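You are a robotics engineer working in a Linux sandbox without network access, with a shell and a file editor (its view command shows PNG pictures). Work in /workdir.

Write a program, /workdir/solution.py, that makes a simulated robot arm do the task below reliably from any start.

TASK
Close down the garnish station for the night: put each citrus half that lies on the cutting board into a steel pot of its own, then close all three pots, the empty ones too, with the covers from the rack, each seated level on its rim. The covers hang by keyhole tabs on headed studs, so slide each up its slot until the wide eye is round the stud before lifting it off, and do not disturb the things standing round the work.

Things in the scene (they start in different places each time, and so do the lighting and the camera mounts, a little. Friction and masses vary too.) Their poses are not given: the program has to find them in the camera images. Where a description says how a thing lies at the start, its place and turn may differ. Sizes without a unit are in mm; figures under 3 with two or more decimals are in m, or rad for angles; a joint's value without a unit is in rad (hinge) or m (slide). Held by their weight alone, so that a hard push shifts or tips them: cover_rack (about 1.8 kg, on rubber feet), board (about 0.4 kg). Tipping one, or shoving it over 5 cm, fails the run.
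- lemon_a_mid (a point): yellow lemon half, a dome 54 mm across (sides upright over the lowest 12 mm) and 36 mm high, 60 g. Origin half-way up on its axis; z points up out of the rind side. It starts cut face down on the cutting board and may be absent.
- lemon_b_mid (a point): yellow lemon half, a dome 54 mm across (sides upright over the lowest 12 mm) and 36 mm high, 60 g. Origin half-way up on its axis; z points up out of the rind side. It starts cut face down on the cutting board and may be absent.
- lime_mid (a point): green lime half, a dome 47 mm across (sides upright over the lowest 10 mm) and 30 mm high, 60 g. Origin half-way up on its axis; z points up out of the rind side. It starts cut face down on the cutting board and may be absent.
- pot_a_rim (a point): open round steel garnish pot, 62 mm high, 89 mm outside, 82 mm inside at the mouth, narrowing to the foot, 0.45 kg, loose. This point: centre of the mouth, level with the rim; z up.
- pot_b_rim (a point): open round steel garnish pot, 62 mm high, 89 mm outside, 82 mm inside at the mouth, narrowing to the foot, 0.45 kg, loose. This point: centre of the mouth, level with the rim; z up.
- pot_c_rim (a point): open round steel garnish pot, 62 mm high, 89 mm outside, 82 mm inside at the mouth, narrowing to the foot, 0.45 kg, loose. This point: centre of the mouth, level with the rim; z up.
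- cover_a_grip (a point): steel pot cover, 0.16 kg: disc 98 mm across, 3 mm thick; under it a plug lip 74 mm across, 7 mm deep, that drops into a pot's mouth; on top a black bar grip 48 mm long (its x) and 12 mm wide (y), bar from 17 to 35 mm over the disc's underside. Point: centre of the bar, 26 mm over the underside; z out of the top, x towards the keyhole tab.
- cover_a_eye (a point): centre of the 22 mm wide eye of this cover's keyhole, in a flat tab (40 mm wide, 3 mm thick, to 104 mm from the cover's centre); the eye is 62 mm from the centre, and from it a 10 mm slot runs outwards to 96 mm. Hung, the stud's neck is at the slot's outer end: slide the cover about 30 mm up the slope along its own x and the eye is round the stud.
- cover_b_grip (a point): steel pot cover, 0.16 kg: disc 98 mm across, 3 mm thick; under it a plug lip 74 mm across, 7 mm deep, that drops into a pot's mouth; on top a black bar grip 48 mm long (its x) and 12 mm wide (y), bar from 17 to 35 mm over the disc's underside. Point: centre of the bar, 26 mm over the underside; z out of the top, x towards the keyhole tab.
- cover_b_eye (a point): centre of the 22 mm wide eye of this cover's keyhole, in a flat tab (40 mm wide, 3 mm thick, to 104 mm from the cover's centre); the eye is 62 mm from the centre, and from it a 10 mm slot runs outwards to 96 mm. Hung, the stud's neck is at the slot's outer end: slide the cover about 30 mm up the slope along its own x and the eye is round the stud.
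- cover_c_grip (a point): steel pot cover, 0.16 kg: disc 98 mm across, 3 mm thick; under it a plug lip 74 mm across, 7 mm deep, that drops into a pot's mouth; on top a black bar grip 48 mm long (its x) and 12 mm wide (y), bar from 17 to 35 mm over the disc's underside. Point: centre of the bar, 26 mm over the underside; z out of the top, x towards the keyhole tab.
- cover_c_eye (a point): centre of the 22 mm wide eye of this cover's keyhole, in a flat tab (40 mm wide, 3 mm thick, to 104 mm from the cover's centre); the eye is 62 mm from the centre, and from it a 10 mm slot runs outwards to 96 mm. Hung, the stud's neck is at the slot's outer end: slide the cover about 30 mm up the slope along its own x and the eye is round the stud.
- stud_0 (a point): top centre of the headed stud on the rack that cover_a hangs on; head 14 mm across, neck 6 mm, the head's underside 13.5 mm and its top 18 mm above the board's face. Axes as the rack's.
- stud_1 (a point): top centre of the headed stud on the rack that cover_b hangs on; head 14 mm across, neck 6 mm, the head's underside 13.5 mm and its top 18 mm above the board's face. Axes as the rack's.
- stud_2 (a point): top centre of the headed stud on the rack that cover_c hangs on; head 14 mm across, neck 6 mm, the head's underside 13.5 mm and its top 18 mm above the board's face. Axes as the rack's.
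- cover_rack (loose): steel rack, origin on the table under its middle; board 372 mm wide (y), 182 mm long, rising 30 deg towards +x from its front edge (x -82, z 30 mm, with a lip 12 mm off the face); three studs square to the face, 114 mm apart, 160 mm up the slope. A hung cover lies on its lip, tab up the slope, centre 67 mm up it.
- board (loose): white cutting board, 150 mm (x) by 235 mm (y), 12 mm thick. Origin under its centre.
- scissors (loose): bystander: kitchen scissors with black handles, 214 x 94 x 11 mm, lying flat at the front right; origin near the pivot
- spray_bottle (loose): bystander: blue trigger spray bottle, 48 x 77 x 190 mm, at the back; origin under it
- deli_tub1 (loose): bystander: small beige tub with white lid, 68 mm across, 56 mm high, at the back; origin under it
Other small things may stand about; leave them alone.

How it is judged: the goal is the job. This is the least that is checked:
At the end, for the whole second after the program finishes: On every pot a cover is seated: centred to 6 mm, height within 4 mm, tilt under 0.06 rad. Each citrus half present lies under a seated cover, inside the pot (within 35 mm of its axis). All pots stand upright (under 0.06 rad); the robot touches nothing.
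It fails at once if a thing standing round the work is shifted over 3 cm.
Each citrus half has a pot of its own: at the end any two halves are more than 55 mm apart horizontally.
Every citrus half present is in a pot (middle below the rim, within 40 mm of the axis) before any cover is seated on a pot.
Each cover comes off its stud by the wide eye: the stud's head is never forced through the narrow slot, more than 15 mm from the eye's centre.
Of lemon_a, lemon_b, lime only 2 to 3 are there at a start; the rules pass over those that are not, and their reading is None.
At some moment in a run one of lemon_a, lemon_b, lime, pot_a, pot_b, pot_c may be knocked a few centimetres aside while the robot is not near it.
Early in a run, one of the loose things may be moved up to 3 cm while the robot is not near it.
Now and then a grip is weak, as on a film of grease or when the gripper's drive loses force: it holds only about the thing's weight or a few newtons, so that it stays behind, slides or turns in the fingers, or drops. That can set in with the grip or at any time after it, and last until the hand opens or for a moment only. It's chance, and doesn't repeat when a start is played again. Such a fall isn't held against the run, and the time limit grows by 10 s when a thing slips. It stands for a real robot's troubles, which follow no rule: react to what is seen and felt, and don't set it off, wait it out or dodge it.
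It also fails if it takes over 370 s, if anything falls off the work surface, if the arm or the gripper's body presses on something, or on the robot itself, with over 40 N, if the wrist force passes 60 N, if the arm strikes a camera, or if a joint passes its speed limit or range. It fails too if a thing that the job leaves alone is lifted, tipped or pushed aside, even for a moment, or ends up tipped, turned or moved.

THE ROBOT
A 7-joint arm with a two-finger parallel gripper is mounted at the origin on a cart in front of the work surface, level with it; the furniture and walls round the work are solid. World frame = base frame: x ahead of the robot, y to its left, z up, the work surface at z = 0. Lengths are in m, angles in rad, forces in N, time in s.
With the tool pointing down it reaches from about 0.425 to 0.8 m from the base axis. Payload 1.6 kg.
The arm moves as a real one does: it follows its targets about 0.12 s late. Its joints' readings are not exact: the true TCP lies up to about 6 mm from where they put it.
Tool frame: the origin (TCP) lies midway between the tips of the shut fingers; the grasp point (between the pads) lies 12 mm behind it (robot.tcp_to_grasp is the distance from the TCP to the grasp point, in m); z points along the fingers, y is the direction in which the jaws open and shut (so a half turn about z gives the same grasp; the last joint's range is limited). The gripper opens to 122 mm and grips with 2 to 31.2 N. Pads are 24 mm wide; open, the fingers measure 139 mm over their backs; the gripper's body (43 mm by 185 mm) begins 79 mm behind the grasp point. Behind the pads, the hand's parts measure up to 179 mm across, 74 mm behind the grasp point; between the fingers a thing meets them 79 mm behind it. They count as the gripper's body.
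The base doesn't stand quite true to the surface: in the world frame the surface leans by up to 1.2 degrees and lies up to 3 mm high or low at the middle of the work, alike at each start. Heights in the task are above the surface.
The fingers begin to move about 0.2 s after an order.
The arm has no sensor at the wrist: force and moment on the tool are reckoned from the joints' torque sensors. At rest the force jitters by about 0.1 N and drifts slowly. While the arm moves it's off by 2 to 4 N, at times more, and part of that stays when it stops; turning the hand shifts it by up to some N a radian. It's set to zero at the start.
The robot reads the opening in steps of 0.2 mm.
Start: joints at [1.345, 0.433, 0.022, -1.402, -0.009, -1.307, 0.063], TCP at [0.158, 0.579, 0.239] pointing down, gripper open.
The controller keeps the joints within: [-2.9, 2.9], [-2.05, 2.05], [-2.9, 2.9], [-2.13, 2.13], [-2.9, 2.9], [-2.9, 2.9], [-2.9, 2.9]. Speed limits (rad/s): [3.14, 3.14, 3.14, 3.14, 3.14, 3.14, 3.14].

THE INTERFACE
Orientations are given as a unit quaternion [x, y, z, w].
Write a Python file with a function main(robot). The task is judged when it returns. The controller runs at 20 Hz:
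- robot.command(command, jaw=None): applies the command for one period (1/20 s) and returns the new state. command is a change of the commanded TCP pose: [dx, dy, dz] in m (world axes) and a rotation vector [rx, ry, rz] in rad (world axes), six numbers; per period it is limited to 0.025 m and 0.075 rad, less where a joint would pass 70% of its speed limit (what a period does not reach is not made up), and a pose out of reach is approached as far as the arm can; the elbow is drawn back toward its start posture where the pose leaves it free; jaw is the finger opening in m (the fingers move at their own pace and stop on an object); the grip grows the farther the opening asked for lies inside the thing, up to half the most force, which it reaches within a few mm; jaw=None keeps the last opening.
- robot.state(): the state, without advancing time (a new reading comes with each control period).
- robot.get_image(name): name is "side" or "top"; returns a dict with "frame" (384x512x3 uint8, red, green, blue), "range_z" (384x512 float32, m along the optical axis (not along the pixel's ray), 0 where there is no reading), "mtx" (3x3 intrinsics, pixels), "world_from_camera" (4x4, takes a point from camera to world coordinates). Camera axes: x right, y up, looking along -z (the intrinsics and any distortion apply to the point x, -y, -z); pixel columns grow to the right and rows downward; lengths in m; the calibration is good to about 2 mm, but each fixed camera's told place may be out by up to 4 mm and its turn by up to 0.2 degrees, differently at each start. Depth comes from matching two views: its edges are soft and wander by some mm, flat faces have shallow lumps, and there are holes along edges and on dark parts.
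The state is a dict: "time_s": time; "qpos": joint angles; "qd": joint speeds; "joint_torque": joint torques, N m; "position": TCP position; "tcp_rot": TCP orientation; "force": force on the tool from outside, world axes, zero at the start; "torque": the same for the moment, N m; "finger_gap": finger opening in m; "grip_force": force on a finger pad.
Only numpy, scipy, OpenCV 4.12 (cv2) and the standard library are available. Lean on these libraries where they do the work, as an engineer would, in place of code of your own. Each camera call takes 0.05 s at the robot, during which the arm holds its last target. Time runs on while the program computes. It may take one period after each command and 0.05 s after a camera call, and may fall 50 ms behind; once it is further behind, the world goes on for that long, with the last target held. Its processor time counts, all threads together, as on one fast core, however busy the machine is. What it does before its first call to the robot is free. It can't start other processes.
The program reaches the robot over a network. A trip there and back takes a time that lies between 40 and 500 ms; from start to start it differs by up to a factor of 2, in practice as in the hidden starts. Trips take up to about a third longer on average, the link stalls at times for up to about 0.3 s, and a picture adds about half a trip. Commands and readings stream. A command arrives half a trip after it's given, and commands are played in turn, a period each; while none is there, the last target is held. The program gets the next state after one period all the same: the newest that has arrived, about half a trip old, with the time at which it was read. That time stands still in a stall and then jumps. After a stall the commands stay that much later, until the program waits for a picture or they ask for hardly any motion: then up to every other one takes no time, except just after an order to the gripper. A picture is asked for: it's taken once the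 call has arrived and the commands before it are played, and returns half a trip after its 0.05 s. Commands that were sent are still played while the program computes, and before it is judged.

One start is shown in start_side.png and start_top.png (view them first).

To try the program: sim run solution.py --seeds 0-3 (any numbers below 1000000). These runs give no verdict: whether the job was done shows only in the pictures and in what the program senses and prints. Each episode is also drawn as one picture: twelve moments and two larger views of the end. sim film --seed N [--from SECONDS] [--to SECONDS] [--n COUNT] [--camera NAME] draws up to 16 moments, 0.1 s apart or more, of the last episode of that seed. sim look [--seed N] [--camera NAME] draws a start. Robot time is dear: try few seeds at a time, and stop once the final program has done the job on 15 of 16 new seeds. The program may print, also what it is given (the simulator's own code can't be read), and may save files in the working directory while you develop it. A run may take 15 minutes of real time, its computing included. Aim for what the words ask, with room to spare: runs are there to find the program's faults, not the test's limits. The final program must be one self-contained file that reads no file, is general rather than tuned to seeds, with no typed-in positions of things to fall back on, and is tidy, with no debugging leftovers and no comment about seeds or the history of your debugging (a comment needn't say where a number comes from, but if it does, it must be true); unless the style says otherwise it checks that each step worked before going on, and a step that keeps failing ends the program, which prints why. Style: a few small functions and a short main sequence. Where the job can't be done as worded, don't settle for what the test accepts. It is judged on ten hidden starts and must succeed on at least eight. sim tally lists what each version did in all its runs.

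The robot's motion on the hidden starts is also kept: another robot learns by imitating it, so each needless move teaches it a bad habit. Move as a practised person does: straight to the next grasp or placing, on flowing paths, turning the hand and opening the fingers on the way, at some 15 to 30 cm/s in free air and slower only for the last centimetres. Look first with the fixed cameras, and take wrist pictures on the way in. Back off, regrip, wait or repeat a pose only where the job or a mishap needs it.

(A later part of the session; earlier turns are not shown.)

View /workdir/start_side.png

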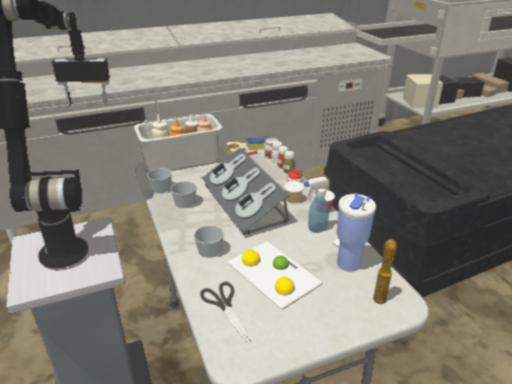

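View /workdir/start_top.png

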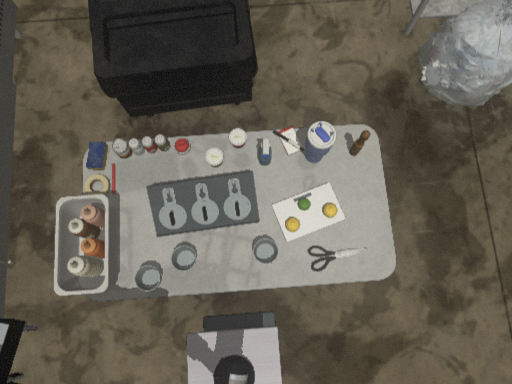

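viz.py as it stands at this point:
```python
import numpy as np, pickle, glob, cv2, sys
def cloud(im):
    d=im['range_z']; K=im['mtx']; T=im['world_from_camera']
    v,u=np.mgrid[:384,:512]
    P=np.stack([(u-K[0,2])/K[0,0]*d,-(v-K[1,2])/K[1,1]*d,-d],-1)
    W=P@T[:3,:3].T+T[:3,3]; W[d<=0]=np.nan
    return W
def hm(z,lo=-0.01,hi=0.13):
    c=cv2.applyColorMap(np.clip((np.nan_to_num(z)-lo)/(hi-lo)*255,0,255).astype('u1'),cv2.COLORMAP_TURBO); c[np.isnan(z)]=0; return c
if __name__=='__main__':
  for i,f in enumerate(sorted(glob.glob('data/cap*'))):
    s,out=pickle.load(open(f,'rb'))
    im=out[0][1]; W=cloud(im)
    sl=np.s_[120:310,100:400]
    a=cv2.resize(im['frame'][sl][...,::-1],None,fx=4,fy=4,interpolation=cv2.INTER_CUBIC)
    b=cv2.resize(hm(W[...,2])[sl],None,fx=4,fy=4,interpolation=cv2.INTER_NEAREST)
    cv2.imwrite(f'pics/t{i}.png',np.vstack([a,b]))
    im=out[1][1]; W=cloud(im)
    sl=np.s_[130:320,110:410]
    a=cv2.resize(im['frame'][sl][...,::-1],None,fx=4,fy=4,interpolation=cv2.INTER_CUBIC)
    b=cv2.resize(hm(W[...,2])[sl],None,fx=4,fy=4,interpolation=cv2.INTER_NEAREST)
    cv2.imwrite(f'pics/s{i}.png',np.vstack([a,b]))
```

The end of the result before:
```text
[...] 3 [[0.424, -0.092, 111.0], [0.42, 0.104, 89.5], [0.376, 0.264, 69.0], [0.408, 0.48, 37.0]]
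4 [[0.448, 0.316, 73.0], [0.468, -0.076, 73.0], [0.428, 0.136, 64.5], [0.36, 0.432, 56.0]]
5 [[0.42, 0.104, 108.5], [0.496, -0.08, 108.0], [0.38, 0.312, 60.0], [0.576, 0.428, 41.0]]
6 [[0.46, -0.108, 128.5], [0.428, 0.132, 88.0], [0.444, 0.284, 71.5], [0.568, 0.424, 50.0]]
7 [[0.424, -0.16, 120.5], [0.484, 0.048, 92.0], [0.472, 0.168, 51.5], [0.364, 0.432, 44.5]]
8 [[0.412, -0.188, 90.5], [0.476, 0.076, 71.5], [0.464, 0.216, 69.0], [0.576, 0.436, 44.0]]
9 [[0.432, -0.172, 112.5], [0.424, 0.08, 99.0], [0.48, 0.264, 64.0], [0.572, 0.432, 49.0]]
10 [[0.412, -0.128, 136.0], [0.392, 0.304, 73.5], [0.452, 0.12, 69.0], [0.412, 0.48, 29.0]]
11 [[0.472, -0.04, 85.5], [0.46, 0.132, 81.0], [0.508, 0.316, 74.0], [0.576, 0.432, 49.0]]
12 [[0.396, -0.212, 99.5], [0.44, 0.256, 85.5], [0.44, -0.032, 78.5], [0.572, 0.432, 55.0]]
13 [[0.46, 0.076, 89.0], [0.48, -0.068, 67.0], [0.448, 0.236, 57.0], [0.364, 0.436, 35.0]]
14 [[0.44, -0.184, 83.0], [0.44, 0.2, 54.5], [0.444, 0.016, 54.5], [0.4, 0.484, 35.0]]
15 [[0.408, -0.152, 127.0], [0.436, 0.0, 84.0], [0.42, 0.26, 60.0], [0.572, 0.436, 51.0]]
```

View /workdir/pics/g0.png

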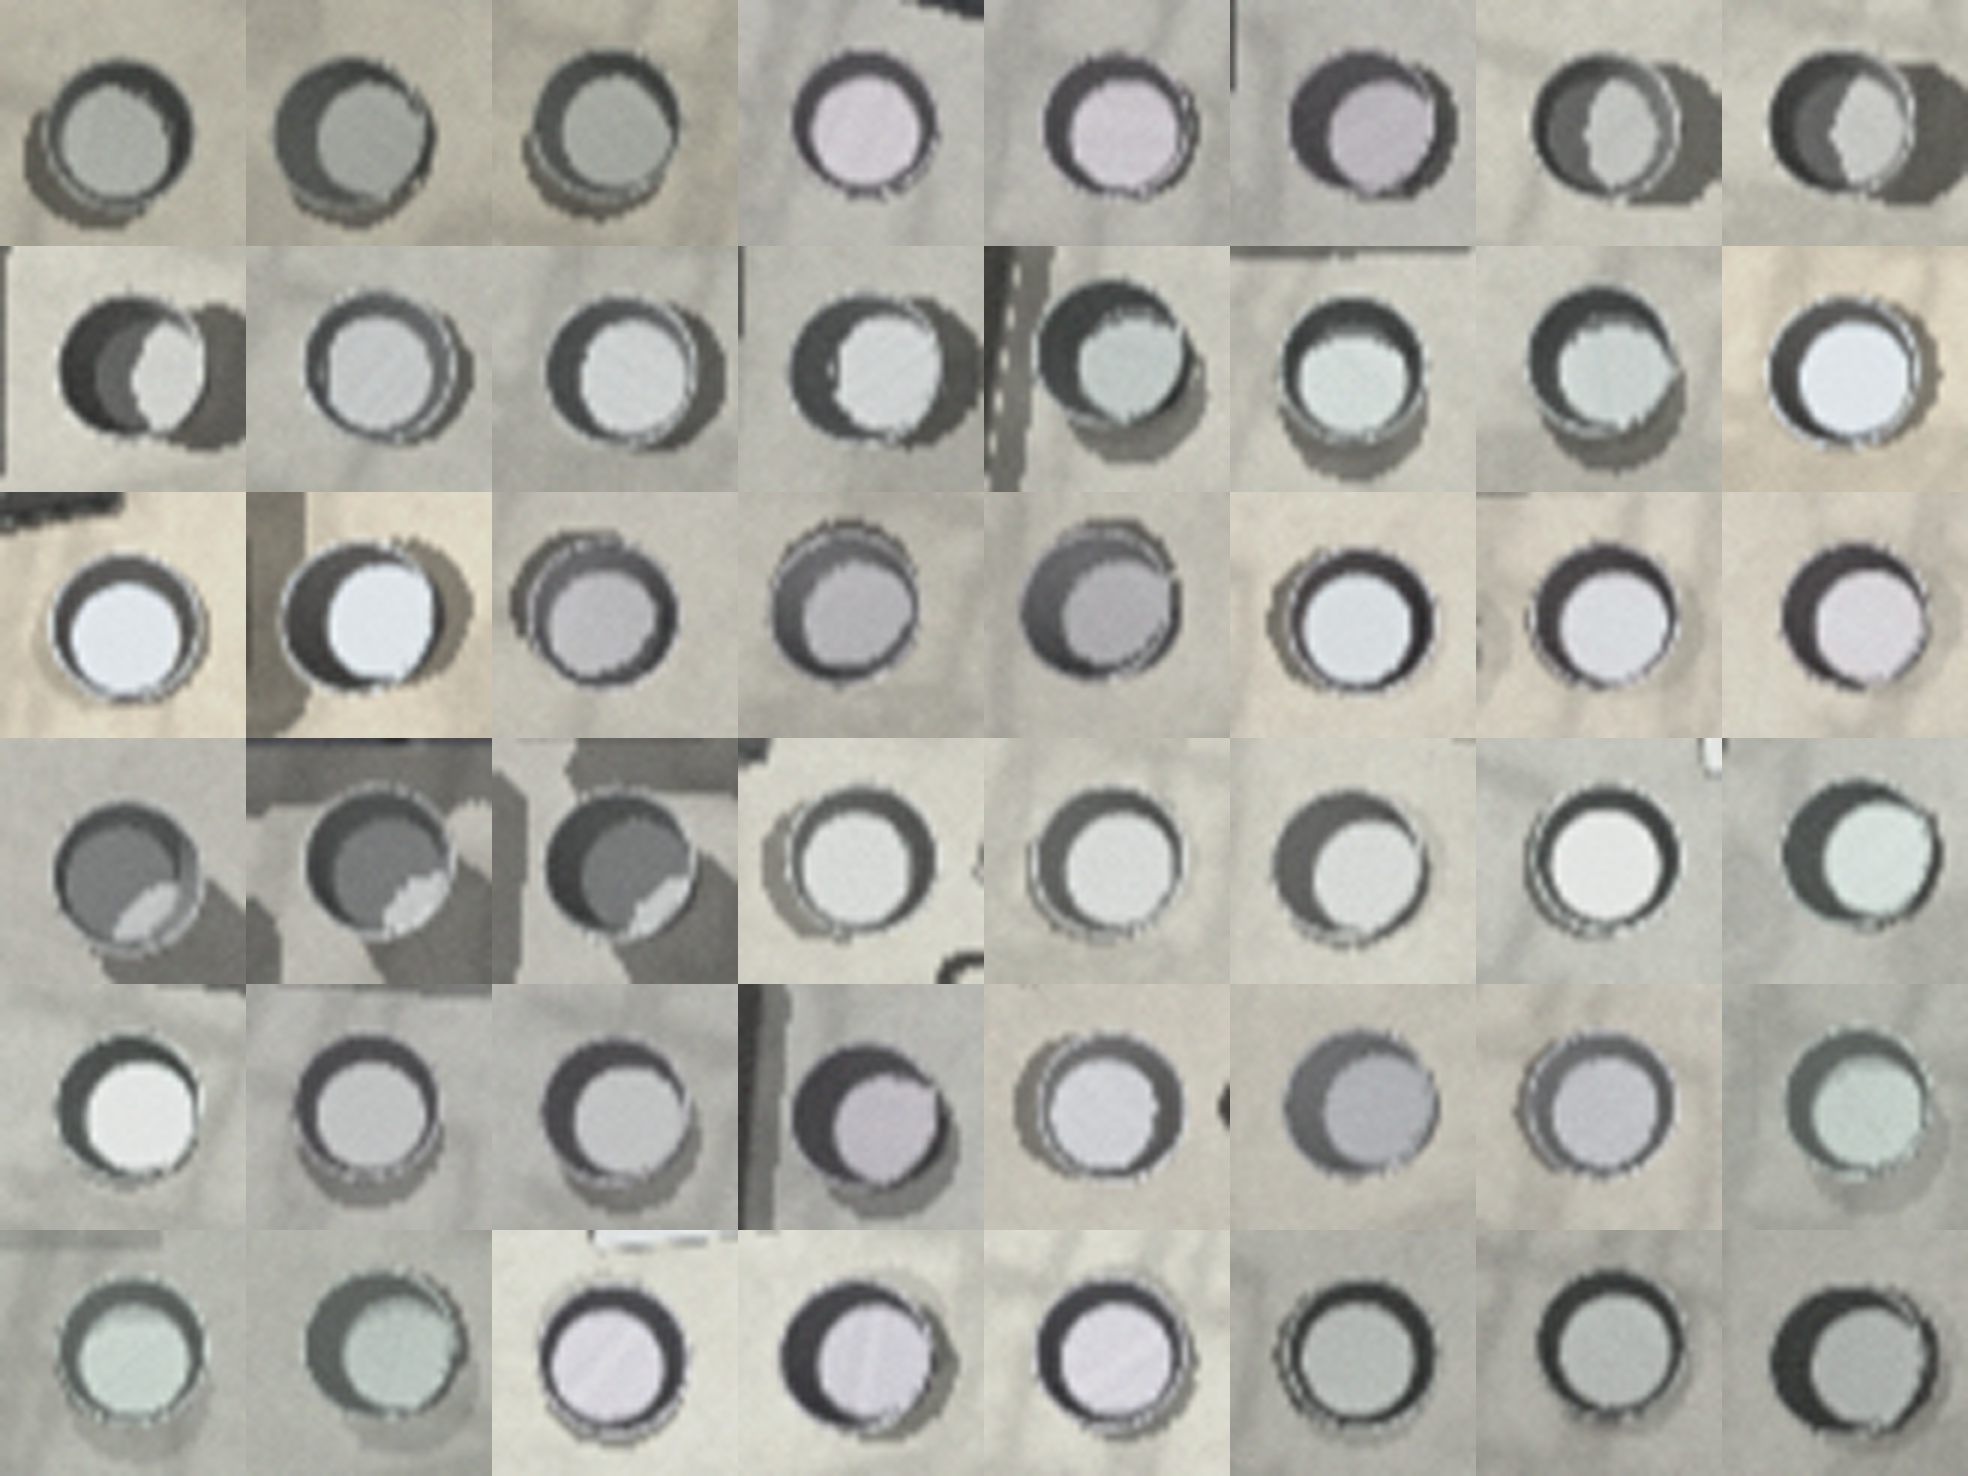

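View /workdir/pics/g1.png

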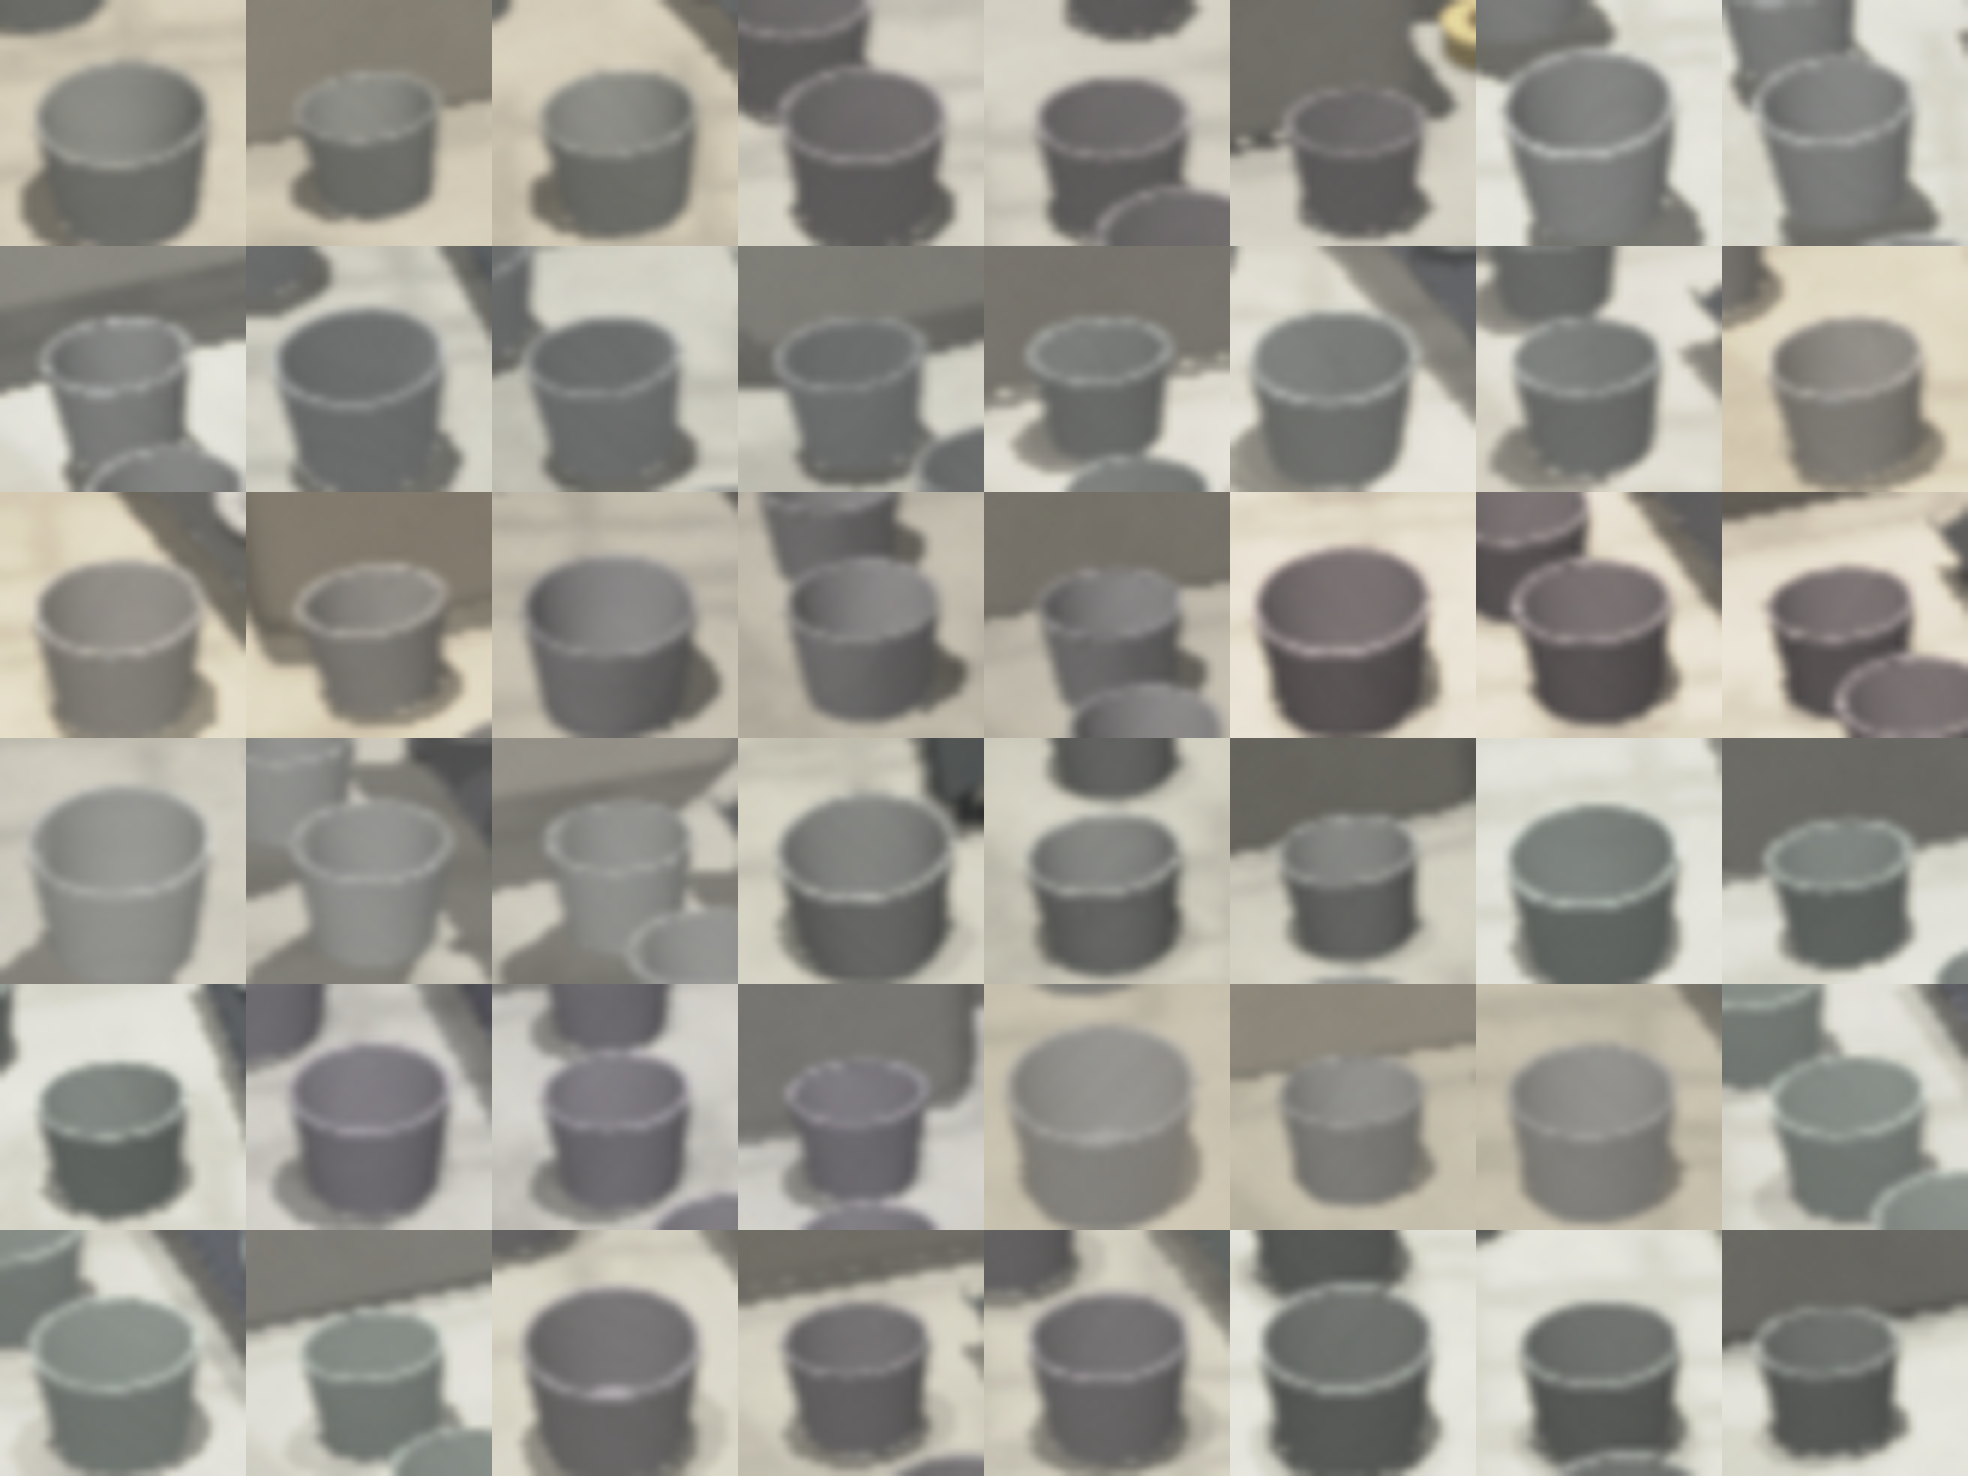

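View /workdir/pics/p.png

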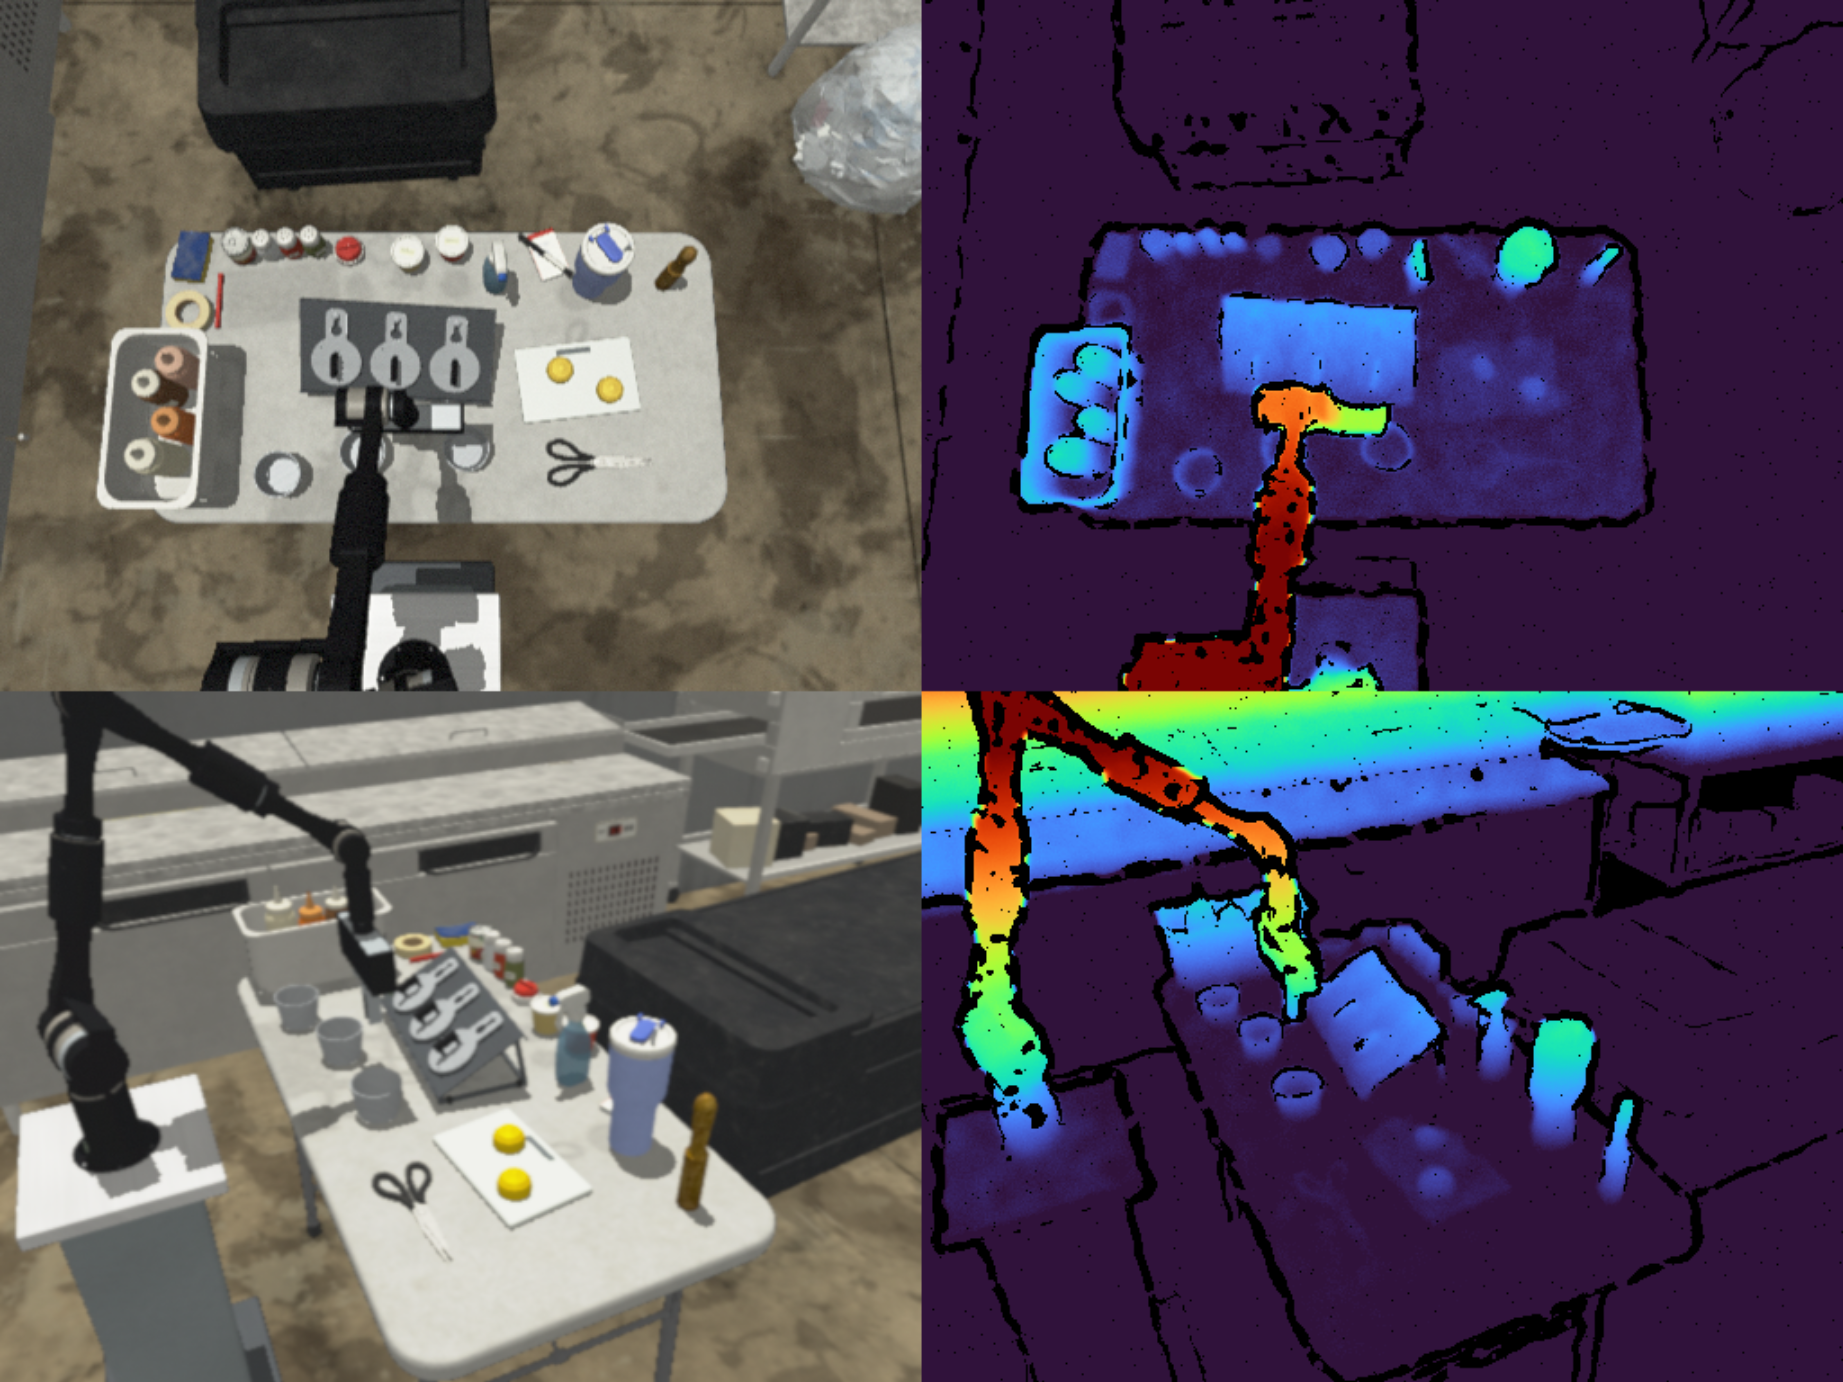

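```bash
cd /workdir; cat > h1.py <<'E'
from viz import *
from scipy.spatial.transform import Rotation as R
from scipy.optimize import least_squares
from scipy.ndimage import map_coordinates
def proj(im,p):
    T=im['world_from_camera'];K=im['mtx'];c=(p-T[:3,3])@T[:3,:3]; return np.stack([K[0,0]*c[...,0]/-c[...,2]+K[0,2],K[1,1]*c[...,1]/c[...,2]+K[1,2]],-1),-c[...,2]
def seg(a,b,out,n=None):
    a,b=np.array(a,float),np.array(b,float); n=max(3,int(np.linalg.norm(b-a)/0.004)); t=np.linspace(0,1,n+2)[1:-1,None]
    return np.stack([a+(b-a)*t,np.tile((b-a)/np.linalg.norm(b-a),(n,1)),np.tile(out,(n,1))],1)
def hand(d,eye):
    hx,hy,z0,z1,px,py=d
    lo=np.array([-hx,-hy,-z1]);hi=np.array([hx,hy,-z0]); S=[]
    E=np.eye(3)
    for ax in (0,1):
        for sg in (-1,1):
            h=(hx,hy); face=sg*eye[ax]>h[ax]; o=1-ax
            def P(u,z,h=h): 
                p=np.zeros(3); p[ax]=sg*h[ax]; p[o]=u*h[o]; p[2]=-z; return p
            if face: 
                S.append(seg(P(-1,z0),P(1,z0),E[2]))
                for s2 in (-1,1):
                    if not s2*eye[o]>h[o]: S.append(seg(P(s2,z0),P(s2,z1),s2*E[o]))
            else: S.append(seg(P(-1,z1),P(1,z1),sg*E[ax]))
            S.append(seg(P(-1,z1,(px,py)),P(1,z1,(px,py)),-sg*E[ax]))
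    return S
def measure(im,C,r):
    uv,dep=proj(im,C[:,0]); t=proj(im,C[:,0]+1e-3*C[:,1])[0]-uv; o=proj(im,C[:,0]+1e-3*C[:,2])[0]-uv
    n=np.c_[-t[:,1],t[:,0]]; n/=np.linalg.norm(n,axis=1)[:,None]; n*=np.sign((n*o).sum(1))[:,None]
    s=np.arange(-r,r+.01,.25); g=im['frame'].mean(2)
    f=lambda d: map_coordinates(g,(uv[:,None]+n[:,None]*(s+d)[None,:,None])[...,::-1].transpose(2,0,1),order=3)
    G=f(.5)-f(-.5); k=G.argmax(1); ok=(k>0)&(k<len(s)-1)&(G.max(1)>12)
    k=np.clip(k,1,len(s)-2); i=np.arange(len(k)); a,b,c=G[i,k-1],G[i,k],G[i,k+1]
    return uv+n*(s[k]+.125*(a-c)/(a-2*b+c-1e-9))[:,None],n,ok
if __name__=='__main__':
  log,ims=pickle.load(open(glob.glob('data/exp1*')[0],'rb'))
  # settled state: the one after the pictures
  t=np.array([l[2]['time_s'] for l in log]); idx=np.where(np.diff(t)>0.8)[0]+1
  obs=[]
  for j in range(1,8):
    for k in (1,2): obs.append((log[idx[j]][2],ims[j][k],k))
  d=np.array([.0215,.0925,.0905,.165,.019,.089]); X=np.zeros((len(obs),3)); 
  def world(s,im,d,x,eye=None):
    Rm=R.from_quat(s['tcp_rot']); eye=Rm.inv().apply(im['world_from_camera'][:3,3]-s['position'])
    C=np.concatenate(hand(d,eye)); C=C@Rm.as_matrix().T; C[:,0]+=s['position']+x; return C
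  for it,r in enumerate([3,3,2,1.5,1.25,1.25]):
    M=[measure(im,world(s,im,d,X[i]),r) for i,(s,im,k) in enumerate(obs)]
    C0=[world(s,im,d,X[i]) for i,(s,im,k) in enumerate(obs)]
    import h1
    def res(z):
        o=[]
        for i,(s,im,k) in enumerate(obs):
            C=world(s,im,z[:6],z[6+3*i:9+3*i]); m,n,ok=M[i]
            if len(C)!=len(m): return np.ones(N)*100
            o.append(((proj(im,C[:,0])[0]-m)*n).sum(1)[ok]); 
            l=s['position']-im['world_from_camera'][:3,3]; o.append([1e4*z[6+3*i:9+3*i]@l])
        return np.concatenate(o)
    z=np.r_[d,X.ravel()]; N=len(res(z)); r_=least_squares(res,z,loss='cauchy',f_scale=.3,x_scale=1e-3,max_nfev=12); d=r_.x[:6]; X=r_.x[6:].reshape(-1,3); print(d*1e3,np.median(abs(r_.fun)))
  out=[]
  for i,(s,im,k) in enumerate(obs):
    print(k,s['position'].round(2),(X[i]*1e3).round(1),(X[i]@im['world_from_camera'][:3,:3]*1e3).round(1))
    uv=proj(im,world(s,im,d,X[i])[:,0])[0]; c=uv.mean(0).round()-40
    a=cv2.resize(cv2.getRectSubPix(np.ascontiguousarray(im['frame'][...,::-1]),(81,81),tuple(c+40)),None,fx=6,fy=6,interpolation=cv2.INTER_CUBIC)
    for p,ok in zip(uv,M[i][2]): cv2.circle(a,tuple(((p-c+.5)*6-.5).round().astype(int)),1,(0,255,0) if ok else (0,0,255),-1)
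    out.append(a)
  out+=[out[0]*0]*2
  cv2.imwrite('pics/p.png',np.vstack([np.hstack(out[i:i+4]) for i in range(0,16,4)]))
E
sed -i 's|n=max(3,int(np.linalg.norm(b-a)/0.004))|n=30 if np.linalg.norm(b-a)>.12 else 9|' h1.py; time python3 h1.py
```

View /workdir/pics/p.png

```text
[ 20.19419511  92.40597921 100.06652315 170.77491703  19.61772071
  87.12117825] 0.23936027660008605
[ 19.92565581  90.23890181 132.96260978 202.93164541  19.40841547
  85.13428679] 0.1954597856618494
[ 20.07608886  91.27897126 117.36028666 187.85865358  19.58418468
  86.14730615] 0.17548236458856503
[ 20.04186268  91.36319156 116.28679264 186.84183642  19.58536659
  86.21735221] 0.16566530593203393
[ 19.99330341  91.4048916  115.70363497 186.30851151  19.59150019
  86.25179846] 0.16060324036965232
[ 19.97755453  91.42030111 115.4509589  186.08110024  19.60428477
  86.26671282] 0.1568237509136845
1 [0.49 0.3  0.14] [ 0.5 -0.8 -0.2] [ 0.8  0.4 -0.3]
2 [0.49 0.3  0.14] [ -4.1  -4.6 -11.5] [ -1.5 -12.9  -1.4]
1 [ 0.45 -0.    0.12] [1.8 2.4 0.3] [-2.4  1.8 -0. ]
2 [ 0.45 -0.    0.12] [ -2.8  -5.9 -10.6] [  0.2 -12.4  -0.4]
1 [ 0.46 -0.    0.12] [2.9 2.9 0.4] [-3.   2.9 -0.1]
2 [ 0.46 -0.    0.12] [ -1.9  -6.  -10.4] [  1.  -12.1  -0.5]
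1 [ 0.58 -0.3   0.12] [ 1.6  4.9 -0.5] [-4.9  1.5 -0.8]
2 [ 0.58 -0.3   0.12] [-4.3 -5.1 -8.7] [ -1.5 -10.8   0.6]
1 [ 0.58 -0.3   0.12] [ 2.2  5.3 -0.5] [-5.3  2.  -0.8]
2 [ 0.58 -0.3   0.12] [-3.7 -5.5 -8.8] [ -0.9 -11.    0.6]
1 [ 0.59 -0.05  0.2 ] [8.6 2.5 1.8] [-2.5  8.8  0.1]
2 [ 0.59 -0.05  0.2 ] [ 4.2 -6.6 -8.4] [ 6.8 -9.2 -0.9]
1 [0.58 0.2  0.2 ] [ 9.4 -0.2  1.9] [0.1 9.6 0. ]
2 [0.58 0.2  0.2 ] [ 4.2 -5.8 -9.4] [ 6.5 -9.7 -2. ]

real	0m32.882s
user	0m44.925s
sys	0m0.575s
```

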